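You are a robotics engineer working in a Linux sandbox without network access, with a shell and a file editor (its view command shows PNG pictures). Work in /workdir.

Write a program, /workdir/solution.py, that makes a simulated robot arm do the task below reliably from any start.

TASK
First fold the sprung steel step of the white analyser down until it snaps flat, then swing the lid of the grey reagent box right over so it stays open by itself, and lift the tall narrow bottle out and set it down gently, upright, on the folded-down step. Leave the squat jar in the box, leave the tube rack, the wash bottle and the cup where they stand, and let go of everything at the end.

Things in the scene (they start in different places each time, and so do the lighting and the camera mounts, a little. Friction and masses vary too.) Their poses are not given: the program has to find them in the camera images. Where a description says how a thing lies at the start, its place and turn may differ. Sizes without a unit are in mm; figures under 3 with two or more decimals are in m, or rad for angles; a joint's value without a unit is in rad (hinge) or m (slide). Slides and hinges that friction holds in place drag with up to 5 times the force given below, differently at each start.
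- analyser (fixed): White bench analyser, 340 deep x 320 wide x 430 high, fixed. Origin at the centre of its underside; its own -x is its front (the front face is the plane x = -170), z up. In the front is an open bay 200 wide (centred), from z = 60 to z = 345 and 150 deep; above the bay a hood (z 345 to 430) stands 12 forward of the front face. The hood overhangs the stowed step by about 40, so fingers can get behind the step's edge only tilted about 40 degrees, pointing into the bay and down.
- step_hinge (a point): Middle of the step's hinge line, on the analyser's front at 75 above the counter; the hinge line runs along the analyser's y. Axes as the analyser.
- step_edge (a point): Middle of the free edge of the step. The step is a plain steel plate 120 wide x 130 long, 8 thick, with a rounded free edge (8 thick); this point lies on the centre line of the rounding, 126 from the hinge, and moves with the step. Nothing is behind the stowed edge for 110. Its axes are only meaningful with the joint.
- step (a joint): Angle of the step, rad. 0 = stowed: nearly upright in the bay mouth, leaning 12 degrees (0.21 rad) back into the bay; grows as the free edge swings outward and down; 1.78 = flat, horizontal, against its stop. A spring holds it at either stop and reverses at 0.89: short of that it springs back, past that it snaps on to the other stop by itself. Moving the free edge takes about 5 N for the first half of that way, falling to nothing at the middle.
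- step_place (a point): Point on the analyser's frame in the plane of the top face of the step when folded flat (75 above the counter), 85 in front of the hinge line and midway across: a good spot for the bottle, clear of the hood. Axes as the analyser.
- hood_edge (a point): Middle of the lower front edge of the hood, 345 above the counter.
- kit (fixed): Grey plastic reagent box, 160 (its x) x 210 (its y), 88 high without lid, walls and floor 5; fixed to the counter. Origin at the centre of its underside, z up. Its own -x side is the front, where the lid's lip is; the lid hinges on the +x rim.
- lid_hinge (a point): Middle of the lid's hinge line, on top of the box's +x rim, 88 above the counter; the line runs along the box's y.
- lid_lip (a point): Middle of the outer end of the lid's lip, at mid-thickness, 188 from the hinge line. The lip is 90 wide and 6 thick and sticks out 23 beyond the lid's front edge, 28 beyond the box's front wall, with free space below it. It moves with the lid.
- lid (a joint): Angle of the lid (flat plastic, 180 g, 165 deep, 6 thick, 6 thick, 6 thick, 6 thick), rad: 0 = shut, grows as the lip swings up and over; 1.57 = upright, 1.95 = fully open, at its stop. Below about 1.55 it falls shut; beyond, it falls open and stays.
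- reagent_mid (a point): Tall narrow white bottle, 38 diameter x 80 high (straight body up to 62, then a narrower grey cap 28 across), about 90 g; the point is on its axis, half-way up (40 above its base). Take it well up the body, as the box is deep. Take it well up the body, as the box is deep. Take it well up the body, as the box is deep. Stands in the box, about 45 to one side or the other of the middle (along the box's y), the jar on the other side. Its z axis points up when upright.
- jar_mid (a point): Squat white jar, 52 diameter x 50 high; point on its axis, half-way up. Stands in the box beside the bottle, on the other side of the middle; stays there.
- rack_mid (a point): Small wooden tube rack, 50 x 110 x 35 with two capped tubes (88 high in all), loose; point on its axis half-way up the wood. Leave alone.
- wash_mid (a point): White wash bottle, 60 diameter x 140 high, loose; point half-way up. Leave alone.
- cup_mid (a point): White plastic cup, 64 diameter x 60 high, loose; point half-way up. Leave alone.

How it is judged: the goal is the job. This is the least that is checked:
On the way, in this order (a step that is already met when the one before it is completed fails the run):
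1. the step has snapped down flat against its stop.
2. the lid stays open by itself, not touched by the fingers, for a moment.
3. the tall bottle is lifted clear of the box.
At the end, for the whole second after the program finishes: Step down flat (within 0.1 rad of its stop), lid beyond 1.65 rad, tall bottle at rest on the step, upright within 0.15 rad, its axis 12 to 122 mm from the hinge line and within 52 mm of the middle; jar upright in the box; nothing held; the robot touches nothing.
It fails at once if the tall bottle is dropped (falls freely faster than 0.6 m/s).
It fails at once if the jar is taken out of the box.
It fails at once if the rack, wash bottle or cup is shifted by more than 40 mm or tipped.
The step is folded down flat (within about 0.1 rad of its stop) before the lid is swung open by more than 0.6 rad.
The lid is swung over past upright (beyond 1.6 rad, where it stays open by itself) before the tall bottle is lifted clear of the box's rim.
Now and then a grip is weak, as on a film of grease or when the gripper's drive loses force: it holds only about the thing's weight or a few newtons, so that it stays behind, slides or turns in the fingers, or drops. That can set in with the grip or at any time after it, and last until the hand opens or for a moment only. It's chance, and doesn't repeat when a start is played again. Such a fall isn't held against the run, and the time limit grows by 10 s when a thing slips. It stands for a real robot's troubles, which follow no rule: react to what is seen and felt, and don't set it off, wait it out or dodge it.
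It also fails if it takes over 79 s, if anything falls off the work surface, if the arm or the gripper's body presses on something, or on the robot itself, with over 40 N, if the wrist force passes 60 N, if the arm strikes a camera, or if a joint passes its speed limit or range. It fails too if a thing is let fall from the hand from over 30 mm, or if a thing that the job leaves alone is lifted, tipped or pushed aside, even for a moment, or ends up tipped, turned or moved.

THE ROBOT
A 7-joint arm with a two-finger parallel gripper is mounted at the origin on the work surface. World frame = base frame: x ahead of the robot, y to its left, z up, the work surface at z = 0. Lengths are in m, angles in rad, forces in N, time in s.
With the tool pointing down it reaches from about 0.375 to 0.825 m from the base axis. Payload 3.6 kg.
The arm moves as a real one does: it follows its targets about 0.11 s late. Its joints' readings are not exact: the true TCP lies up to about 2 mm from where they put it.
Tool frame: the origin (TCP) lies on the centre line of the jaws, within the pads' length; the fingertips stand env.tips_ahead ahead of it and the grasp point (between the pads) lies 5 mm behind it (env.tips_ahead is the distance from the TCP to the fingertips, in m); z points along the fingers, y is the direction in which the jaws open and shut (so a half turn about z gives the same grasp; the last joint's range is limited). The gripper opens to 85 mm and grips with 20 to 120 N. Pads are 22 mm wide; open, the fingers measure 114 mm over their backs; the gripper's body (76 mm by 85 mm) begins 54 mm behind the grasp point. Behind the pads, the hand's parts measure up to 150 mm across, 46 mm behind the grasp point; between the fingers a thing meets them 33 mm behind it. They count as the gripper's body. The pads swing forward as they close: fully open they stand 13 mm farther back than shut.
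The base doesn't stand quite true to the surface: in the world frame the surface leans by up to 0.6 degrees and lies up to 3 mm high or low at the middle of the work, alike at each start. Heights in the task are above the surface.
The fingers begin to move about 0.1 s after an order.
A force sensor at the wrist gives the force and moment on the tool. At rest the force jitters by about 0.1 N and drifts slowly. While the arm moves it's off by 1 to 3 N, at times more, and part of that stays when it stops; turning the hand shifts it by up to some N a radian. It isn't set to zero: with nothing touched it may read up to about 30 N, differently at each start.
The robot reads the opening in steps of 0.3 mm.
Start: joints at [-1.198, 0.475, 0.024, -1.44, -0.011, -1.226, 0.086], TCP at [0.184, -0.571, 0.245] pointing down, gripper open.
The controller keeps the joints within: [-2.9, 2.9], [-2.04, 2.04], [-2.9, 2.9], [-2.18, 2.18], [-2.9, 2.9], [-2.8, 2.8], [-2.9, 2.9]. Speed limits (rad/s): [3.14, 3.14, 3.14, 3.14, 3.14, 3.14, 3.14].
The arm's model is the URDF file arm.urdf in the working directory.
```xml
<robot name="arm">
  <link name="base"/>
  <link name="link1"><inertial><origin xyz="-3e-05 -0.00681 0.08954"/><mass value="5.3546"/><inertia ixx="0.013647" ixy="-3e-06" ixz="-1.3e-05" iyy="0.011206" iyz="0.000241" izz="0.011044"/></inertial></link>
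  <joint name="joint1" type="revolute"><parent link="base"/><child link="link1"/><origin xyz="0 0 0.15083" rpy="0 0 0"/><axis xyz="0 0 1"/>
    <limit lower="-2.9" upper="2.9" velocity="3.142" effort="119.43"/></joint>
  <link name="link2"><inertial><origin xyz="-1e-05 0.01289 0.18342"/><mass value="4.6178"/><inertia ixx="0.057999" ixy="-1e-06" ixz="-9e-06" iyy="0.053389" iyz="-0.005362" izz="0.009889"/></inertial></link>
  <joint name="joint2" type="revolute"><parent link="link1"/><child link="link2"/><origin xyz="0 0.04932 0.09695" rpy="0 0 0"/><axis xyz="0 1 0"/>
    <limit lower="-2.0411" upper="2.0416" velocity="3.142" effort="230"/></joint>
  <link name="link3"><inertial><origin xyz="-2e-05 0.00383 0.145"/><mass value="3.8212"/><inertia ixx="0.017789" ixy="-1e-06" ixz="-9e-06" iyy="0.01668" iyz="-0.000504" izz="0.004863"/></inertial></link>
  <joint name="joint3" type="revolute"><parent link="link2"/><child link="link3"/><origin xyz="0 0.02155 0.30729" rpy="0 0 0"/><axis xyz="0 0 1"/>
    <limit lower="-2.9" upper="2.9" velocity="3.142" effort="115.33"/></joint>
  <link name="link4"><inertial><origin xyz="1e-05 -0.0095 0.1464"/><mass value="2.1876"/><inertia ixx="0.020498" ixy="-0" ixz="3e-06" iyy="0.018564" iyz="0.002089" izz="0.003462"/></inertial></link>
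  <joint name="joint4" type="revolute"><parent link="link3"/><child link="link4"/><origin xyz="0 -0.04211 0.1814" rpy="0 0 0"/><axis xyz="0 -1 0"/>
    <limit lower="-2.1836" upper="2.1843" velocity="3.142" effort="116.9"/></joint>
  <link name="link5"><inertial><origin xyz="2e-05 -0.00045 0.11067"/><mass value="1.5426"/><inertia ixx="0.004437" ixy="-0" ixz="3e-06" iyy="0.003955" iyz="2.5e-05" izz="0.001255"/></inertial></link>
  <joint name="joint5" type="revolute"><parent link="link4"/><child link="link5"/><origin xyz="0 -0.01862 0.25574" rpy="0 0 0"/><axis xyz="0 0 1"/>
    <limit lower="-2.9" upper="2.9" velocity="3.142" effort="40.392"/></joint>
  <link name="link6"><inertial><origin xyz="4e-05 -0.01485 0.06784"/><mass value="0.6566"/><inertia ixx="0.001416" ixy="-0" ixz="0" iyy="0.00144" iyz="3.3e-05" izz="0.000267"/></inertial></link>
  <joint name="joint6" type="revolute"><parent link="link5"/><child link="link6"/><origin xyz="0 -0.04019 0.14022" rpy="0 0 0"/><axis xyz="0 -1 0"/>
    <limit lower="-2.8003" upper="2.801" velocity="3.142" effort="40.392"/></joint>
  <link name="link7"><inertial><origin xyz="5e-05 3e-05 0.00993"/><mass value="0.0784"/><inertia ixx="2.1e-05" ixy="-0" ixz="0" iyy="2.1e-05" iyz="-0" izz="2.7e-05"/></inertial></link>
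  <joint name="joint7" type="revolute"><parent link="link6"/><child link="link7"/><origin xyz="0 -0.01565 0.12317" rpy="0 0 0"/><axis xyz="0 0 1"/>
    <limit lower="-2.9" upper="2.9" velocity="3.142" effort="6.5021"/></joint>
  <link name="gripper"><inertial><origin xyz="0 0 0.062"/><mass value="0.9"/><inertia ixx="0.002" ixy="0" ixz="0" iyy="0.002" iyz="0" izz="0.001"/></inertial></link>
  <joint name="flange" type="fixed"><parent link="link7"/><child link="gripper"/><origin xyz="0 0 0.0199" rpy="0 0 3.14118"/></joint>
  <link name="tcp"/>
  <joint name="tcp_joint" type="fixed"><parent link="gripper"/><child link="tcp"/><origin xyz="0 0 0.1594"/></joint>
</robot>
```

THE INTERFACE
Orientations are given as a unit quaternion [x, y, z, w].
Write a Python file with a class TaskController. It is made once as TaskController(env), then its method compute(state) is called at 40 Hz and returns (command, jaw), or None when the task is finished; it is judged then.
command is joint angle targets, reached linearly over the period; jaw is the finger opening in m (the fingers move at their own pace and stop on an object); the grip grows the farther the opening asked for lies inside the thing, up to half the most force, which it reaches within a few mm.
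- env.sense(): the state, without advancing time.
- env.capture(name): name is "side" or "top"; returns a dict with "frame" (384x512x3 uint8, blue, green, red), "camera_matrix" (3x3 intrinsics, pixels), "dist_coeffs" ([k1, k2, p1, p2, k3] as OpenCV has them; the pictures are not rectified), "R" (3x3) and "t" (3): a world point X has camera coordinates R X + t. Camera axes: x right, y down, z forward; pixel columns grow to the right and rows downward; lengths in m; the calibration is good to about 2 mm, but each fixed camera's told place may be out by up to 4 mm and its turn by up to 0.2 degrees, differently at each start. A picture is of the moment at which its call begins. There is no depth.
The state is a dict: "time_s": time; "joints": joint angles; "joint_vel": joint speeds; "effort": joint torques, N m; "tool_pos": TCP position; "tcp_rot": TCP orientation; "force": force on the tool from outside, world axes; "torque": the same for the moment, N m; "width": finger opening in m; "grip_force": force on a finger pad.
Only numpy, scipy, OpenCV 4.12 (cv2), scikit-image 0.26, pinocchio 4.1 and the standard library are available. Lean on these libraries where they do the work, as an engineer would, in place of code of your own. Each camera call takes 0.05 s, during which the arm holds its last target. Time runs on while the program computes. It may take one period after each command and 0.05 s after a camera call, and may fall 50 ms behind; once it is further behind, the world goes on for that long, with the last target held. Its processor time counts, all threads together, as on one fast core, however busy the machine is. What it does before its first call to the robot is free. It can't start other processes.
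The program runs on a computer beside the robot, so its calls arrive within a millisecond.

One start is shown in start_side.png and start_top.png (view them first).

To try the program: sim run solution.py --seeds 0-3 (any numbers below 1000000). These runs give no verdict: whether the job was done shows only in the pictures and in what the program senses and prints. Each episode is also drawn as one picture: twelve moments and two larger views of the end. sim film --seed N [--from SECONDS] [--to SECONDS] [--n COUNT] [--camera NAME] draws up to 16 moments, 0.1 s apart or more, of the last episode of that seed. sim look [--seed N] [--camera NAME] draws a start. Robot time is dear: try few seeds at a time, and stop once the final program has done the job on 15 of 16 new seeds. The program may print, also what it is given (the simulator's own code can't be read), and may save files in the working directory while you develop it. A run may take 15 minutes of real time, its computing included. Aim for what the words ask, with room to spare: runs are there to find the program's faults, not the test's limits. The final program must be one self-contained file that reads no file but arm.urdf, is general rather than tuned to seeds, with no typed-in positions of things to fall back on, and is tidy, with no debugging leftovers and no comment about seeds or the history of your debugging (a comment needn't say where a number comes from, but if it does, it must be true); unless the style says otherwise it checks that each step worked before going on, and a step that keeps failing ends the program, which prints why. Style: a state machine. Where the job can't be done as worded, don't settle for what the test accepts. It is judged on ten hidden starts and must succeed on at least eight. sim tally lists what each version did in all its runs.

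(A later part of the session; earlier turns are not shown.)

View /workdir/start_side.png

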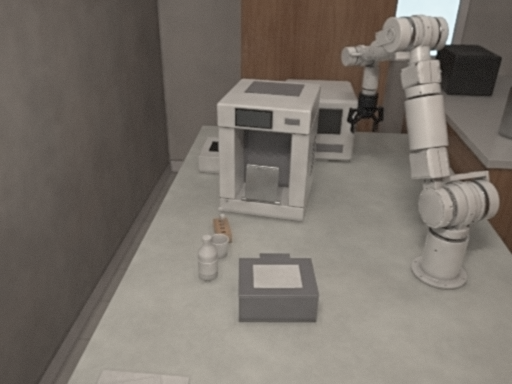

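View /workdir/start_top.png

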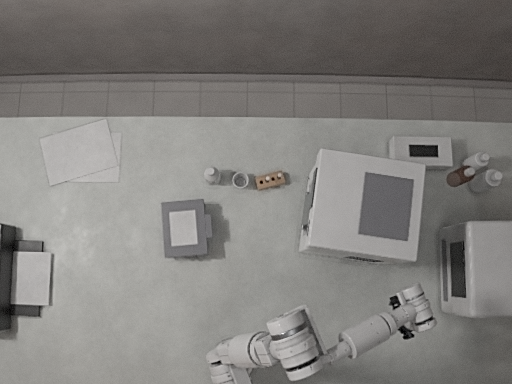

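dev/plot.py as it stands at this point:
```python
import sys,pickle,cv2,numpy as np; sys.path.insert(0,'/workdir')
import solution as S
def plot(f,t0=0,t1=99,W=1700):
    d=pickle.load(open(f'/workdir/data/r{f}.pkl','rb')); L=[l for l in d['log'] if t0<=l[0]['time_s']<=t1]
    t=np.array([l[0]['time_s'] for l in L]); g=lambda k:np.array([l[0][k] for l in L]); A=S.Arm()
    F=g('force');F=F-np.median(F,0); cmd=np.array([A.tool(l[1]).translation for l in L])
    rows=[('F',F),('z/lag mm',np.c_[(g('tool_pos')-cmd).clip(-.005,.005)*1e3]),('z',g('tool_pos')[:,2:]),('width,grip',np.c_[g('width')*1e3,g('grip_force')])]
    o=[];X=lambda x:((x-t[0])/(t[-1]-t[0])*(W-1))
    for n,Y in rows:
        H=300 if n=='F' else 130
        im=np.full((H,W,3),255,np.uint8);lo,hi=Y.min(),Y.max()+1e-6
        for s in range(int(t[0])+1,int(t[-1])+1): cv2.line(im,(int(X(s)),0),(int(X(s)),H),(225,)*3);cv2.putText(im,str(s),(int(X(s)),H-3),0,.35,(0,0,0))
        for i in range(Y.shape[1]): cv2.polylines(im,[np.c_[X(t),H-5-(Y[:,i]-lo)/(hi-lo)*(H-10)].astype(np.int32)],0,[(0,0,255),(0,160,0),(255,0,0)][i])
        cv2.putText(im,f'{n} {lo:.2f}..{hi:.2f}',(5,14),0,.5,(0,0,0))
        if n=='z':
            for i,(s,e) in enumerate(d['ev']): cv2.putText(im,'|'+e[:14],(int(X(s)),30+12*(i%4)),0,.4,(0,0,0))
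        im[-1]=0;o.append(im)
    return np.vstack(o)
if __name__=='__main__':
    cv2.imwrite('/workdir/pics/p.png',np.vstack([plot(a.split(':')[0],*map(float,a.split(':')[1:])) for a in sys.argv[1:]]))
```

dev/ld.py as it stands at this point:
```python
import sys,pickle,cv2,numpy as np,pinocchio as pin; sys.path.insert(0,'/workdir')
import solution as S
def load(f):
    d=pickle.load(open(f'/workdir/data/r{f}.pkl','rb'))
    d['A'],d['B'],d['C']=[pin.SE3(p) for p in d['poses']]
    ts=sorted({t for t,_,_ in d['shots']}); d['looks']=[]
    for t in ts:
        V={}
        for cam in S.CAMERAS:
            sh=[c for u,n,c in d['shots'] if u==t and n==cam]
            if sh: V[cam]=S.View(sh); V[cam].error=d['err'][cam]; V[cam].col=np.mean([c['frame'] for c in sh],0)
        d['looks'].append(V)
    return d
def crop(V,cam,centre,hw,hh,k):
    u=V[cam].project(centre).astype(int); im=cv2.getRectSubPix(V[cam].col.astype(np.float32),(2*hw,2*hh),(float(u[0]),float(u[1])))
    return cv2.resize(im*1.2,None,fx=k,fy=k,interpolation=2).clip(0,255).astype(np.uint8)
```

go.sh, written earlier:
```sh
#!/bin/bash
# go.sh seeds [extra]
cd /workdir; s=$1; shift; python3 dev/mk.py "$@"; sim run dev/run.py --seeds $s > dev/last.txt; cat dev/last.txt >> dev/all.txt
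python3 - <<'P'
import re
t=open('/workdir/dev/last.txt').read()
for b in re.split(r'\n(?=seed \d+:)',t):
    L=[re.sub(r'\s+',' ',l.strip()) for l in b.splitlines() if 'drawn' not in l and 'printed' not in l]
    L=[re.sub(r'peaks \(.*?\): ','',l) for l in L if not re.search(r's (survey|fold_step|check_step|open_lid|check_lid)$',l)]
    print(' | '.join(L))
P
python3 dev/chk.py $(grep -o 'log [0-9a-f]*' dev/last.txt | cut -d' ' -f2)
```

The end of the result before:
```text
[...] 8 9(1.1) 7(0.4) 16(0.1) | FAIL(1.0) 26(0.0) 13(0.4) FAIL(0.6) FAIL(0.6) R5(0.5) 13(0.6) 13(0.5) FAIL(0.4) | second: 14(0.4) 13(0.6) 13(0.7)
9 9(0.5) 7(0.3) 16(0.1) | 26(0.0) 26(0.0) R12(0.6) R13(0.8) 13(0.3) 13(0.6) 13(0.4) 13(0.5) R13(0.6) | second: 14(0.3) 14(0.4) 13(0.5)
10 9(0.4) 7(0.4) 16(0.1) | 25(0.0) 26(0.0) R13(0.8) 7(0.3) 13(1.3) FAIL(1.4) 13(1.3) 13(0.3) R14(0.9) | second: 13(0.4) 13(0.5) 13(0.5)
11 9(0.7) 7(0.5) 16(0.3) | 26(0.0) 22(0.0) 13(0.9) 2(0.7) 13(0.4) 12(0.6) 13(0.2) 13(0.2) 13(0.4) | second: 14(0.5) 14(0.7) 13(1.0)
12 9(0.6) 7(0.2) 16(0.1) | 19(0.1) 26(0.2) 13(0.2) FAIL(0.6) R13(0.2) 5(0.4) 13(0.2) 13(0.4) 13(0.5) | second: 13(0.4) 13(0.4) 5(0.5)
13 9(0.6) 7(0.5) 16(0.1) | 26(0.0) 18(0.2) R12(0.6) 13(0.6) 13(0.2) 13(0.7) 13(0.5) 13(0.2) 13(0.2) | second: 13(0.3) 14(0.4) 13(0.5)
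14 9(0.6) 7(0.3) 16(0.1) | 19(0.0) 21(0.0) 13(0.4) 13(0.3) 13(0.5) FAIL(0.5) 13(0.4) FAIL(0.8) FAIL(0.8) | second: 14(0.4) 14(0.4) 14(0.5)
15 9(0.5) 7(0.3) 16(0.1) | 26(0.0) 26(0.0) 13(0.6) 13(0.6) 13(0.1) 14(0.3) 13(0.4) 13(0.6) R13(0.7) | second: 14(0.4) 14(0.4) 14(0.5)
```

```bash
cd /workdir; cat > dev/inj2.py <<'E'

_B2=TaskController
class TaskController(_B2):
    _t=None
    def compute(s,st):
        r=super().compute(st)
        if s._t is None and s._ev and s._ev[-1][1]=='lift':
            rng=np.random.default_rng(); T=rng.uniform(.1,.7) if rng.random()<.25 else rng.uniform(1.7,3.6)
            s._t=st['time_s']+T; print(f'INJECT at +{T:.2f}')
        if r and s._t and s._t<st['time_s']<s._t+.25 and r[1]<.03: return r[0],.040
        return r
E
time dev/go.sh 30-37 dev/inj2.py
```

View /workdir/pics/c.png

```text
seed 30: ran (38.64 s, 0.42 s of it while the program computed) | {'wrist_N': 6.72, 'joint_speed': 0.44} | log 6f89ff | 10.3 s the step lies +10.1 mm from flat | 17.1 s the step lies +10.1 mm from flat | 23.8 s the step lies +10.1 mm from flat | 30.6 s the step lies +10.1 mm from flat | 37.3 s the step lies +10.1 mm from flat | 37.3 s giving up: fold_step didn't work in 5 tries
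seed 31: ran (33.93 s, 2.13 s of it while the program computed) | {'wrist_N': 12.24, 'joint_speed': 0.45} | log 3205d6 | 11.1 s the step lies -0.9 mm from flat | 20.8 s the lid stands at 1.95 rad | 20.8 s reach | 24.7 s grip | 25.9 s lift | INJECT at +0.56 | 26.6 s put_back | 27.3 s let_go | 29.3 s inspect | 30.9 s the lid stands at 1.95 rad | 30.9 s the bottle lies at [0.43 0.194 0.026] | 30.9 s reach | 30.9 s giving up: no way of doing this is both in reach and clear
seed 32: ran (52.26 s, 2.11 s of it while the program computed) | {'wrist_N': 9.46, 'joint_speed': 0.46} | log 7bb7f6 | 10.9 s the step lies -1.8 mm from flat | 20.6 s the lid stands at 1.94 rad | 20.6 s reach | 24.7 s grip | 25.9 s lift | INJECT at +0.37 | 26.4 s put_back | 26.9 s let_go | 28.9 s inspect | 30.9 s the lid stands at 1.94 rad | 30.9 s the bottle stands at [0.645 0.313 0.049] | 30.9 s reach | 36.5 s grip | 37.6 s lift | 38.8 s carry | 42.4 s set_down | 46.1 s let_go | 48.0 s inspect | 50.5 s the lid stands at 1.94 rad | 50.5 s the bottle stands on the step, 10 mm from the spot | 50.5 s done
seed 33: ran (52.25 s, 2.2 s of it while the program computed) | {'wrist_N': 11.02, 'joint_speed': 0.45} | log 70e777 | 11.1 s the step lies -0.8 mm from flat | 20.9 s the lid stands at 1.95 rad | 20.9 s reach | 24.8 s grip | 26.0 s lift | INJECT at +2.88 | 27.1 s carry | 29.4 s the bottle has slipped out | 29.8 s let_go | 31.6 s inspect | 33.8 s the lid stands at 1.95 rad | 33.8 s the bottle lies at [ 0.534 -0.006 0.021] | 33.8 s reach | 40.5 s grip | 41.6 s lift | 43.1 s carry | 47.0 s set_down | 50.4 s let_go | 51.0 s giving up: the arm has no clear way to its next pose
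seed 34: ran (37.06 s, 2.08 s of it while the program computed) | {'wrist_N': 10.53, 'joint_speed': 0.45} | log 9274f0 | 10.8 s the step lies -0.8 mm from flat | 20.4 s the lid stands at 1.95 rad | 20.4 s reach | 24.5 s grip | 25.6 s lift | INJECT at +3.20 | 26.7 s carry | 29.3 s the bottle has slipped out | 29.7 s let_go | 31.5 s inspect | 33.8 s the lid stands at 1.95 rad | 33.8 s the bottle lies at [ 0.381 -0.262 0.018] | 33.8 s reach | 33.8 s giving up: no way of doing this is both in reach and clear
seed 35: ran (42.15 s, 4.3 s of it while the program computed) | {'wrist_N': 10.28, 'joint_speed': 0.45} | log 1b271f | 11.0 s the step lies -1.3 mm from flat | 21.0 s the lid stands at 1.95 rad | 21.0 s reach | 25.1 s grip | 26.2 s lift | INJECT at +1.95 | 27.4 s carry | 28.7 s the bottle has slipped out | 29.1 s let_go | 30.9 s inspect | 32.9 s the lid stands at 1.95 rad | 32.9 s the bottle isn't to be seen | 32.9 s inspect | 34.5 s the lid stands at 1.95 rad | 34.5 s the bottle isn't to be seen | 34.5 s inspect | 36.3 s the lid stands at 1.95 rad | 36.3 s the bottle isn't to be seen | 36.3 s inspect | 37.9 s the lid stands at 1.95 rad | 37.9 s the bottle isn't to be seen | 37.9 s inspect | 39.9 s the lid stands at 1.95 rad | 39.9 s the bottle isn't to be seen | 39.9 s giving up: inspect didn't work in 5 tries
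seed 36: ran (51.88 s, 0.96 s of it while the program computed) | {'wrist_N': 9.45, 'joint_speed': 0.46} | log 3d263f | 11.1 s the step lies -3.9 mm from flat | 20.7 s the lid stands at 1.96 rad | 20.7 s reach | 24.8 s grip | 25.9 s lift | INJECT at +3.37 | 27.0 s carry | 29.8 s the bottle has slipped out | 30.2 s let_go | 31.9 s inspect | 34.2 s the lid stands at 1.96 rad | 34.2 s the bottle stands at [ 0.554 -0.169 0.119] | 34.2 s reach | 38.7 s grip | 39.8 s lift | 40.6 s carry | 42.4 s set_down | 46.1 s let_go | 48.0 s inspect | 50.2 s the lid stands at 1.96 rad | 50.2 s the bottle stands on the step, 2 mm from the spot | 50.2 s done
seed 37: ran (51.04 s, 1.94 s of it while the program computed) | {'wrist_N': 10.84, 'joint_speed': 0.45} | log cacf2f | 11.0 s the step lies -1.0 mm from flat | 20.9 s the lid stands at 1.95 rad | 20.9 s reach | 24.8 s grip | 26.0 s lift | INJECT at +0.43 | 26.5 s put_back | 27.2 s let_go | 29.1 s inspect | 30.9 s the lid stands at 1.95 rad | 30.9 s the bottle stands at [0.521 0.203 0.048] | 30.9 s reach | 35.7 s grip | 36.9 s lift | 38.0 s carry | 41.3 s set_down | 45.0 s let_go | 46.8 s inspect | 49.3 s the lid stands at 1.95 rad | 49.3 s the bottle stands on the step, 8 mm from the spot | 49.3 s done | 8 run
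3205d6 width 0.020944 grip pct5 0.0
7bb7f6 width 0.023119999999999998 grip pct5 1.4
70e777 width 0.020944 grip pct5 44.2
9274f0 width 0.020944 grip pct5 0.0
1b271f width 0.020944 grip pct5 0.0
3d263f width 0.020944 grip pct5 0.0
cacf2f width 0.020944 grip pct5 0.0

real	3m42.127s
user	0m2.399s
sys	0m0.317s
```

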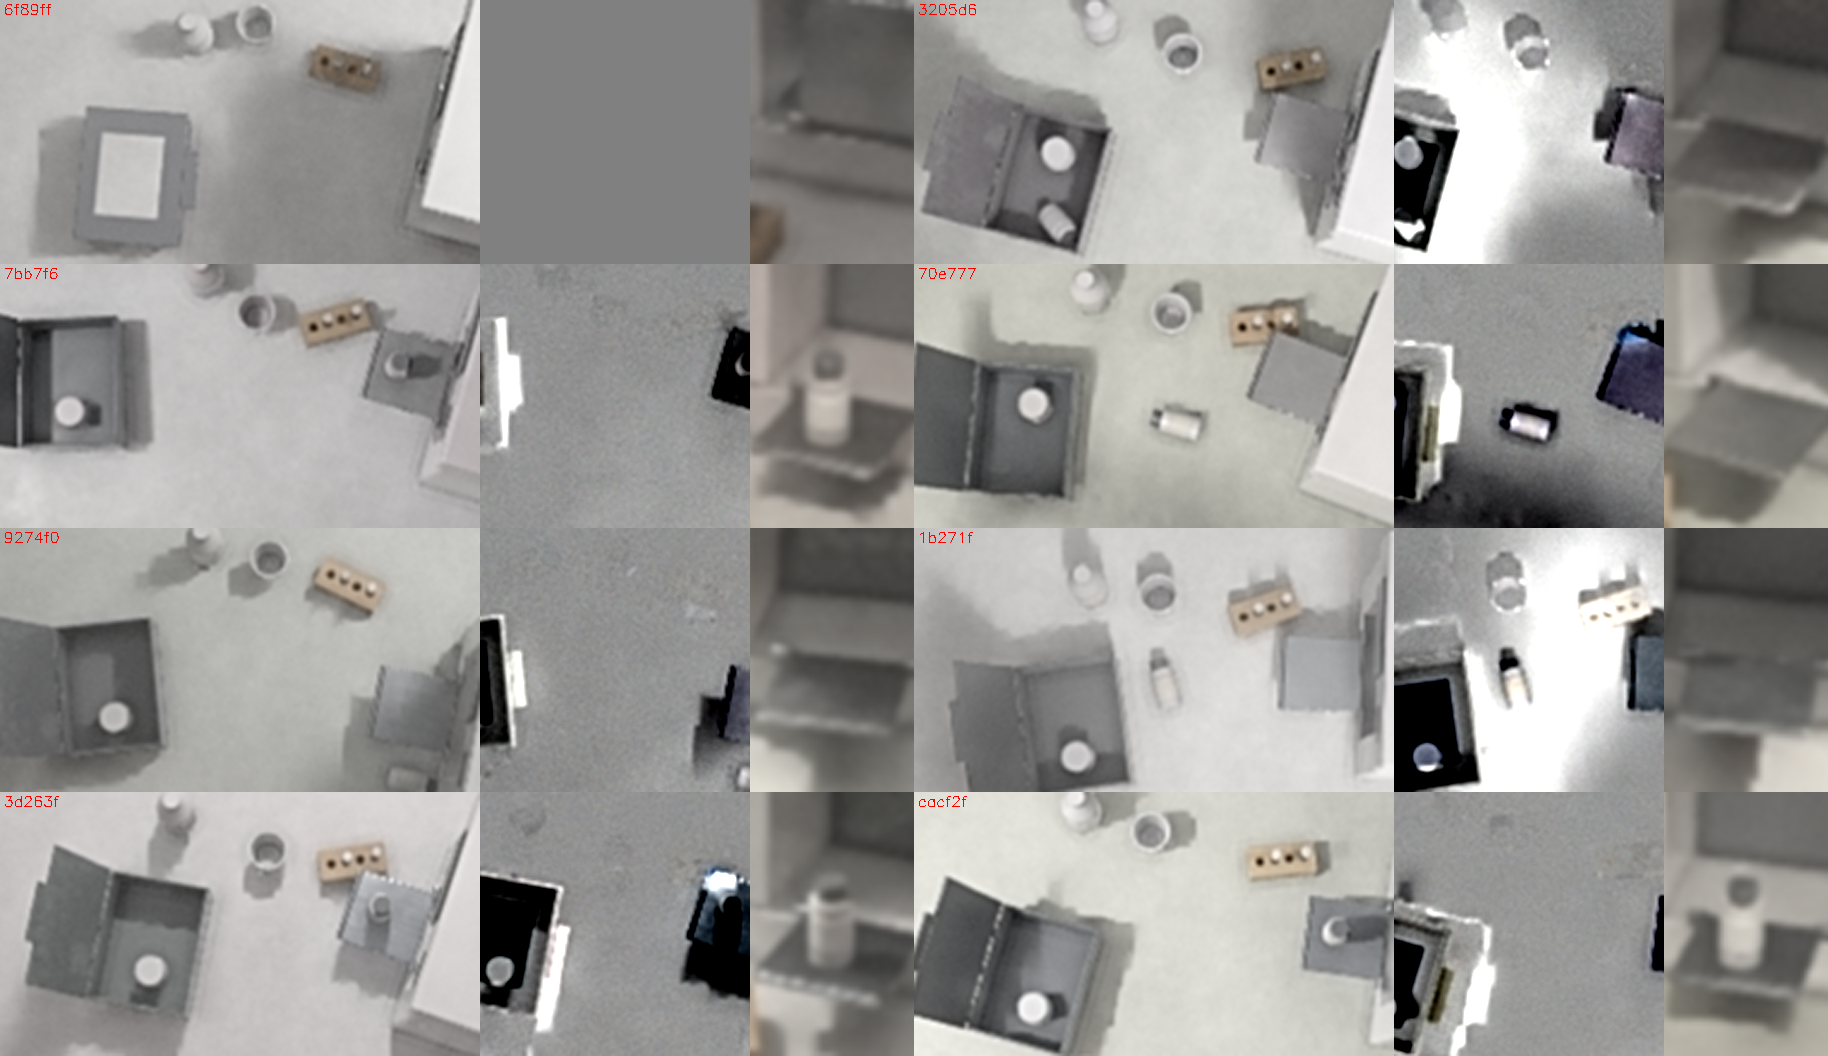

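```bash
cd /workdir; sim film --seed 30 --from 5 --to 11 --n 12 --camera side; grep 'seed 30 drawn' dev/last.txt; python3 dev/plot.py 6f89ff:3:18; python3 - <<'E'
import sys; sys.path.insert(0,'dev')
from ld import *
d=load('6f89ff');print(d['A'],d['C'],{k:v/S.CAMERA_SIGMA for k,v in d['err'].items()})
E
```

View /workdir/pics/p.png

```text
picture: /workdir/pics/part_0_30.png
seed 30 drawn, picture: /workdir/pics/film_46_30.png
  R =
   -0.28286     0.95915 -0.00458931
  -0.959149   -0.282877 -0.00380461
-0.00494741  0.00332566    0.999982
  p =  0.524721 -0.439556 0.0026122
   R =
    0.999989 -8.73035e-06  -0.00458931
-8.73035e-06     0.999993  -0.00380461
  0.00458931   0.00380461     0.999982
  p =          0          0 0.00187643
 {'top': array([-0.70332402,  0.30809612, -0.44610811,  0.19915728,  0.32716188,
       -1.26443614]), 'side': array([-0.04909296, -0.20236844,  0.52910296, -0.5182671 , -0.30016325,
       -0.33887334])}
```

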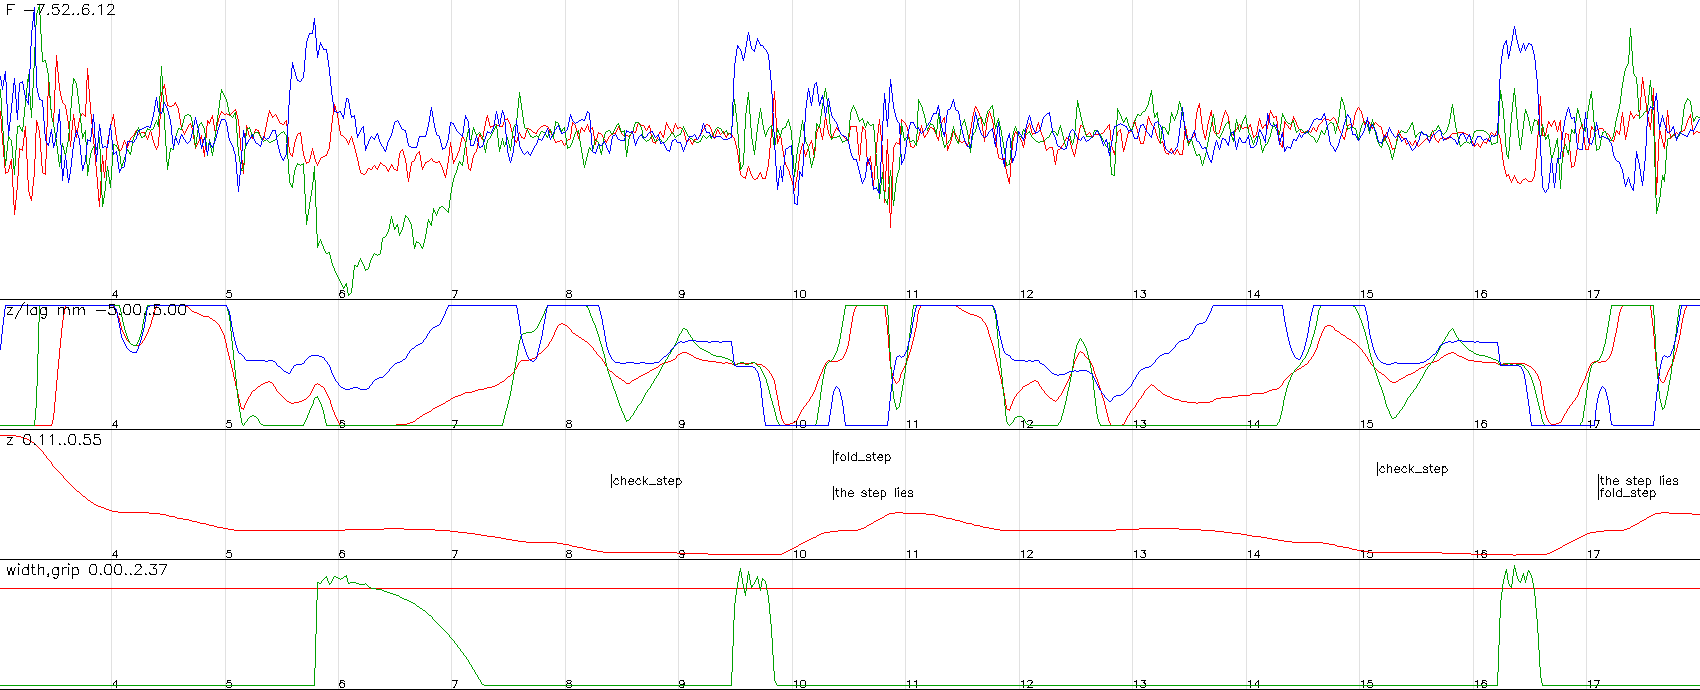

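View /workdir/pics/film_46_30.png

View /workdir/pics/part_0_30.png

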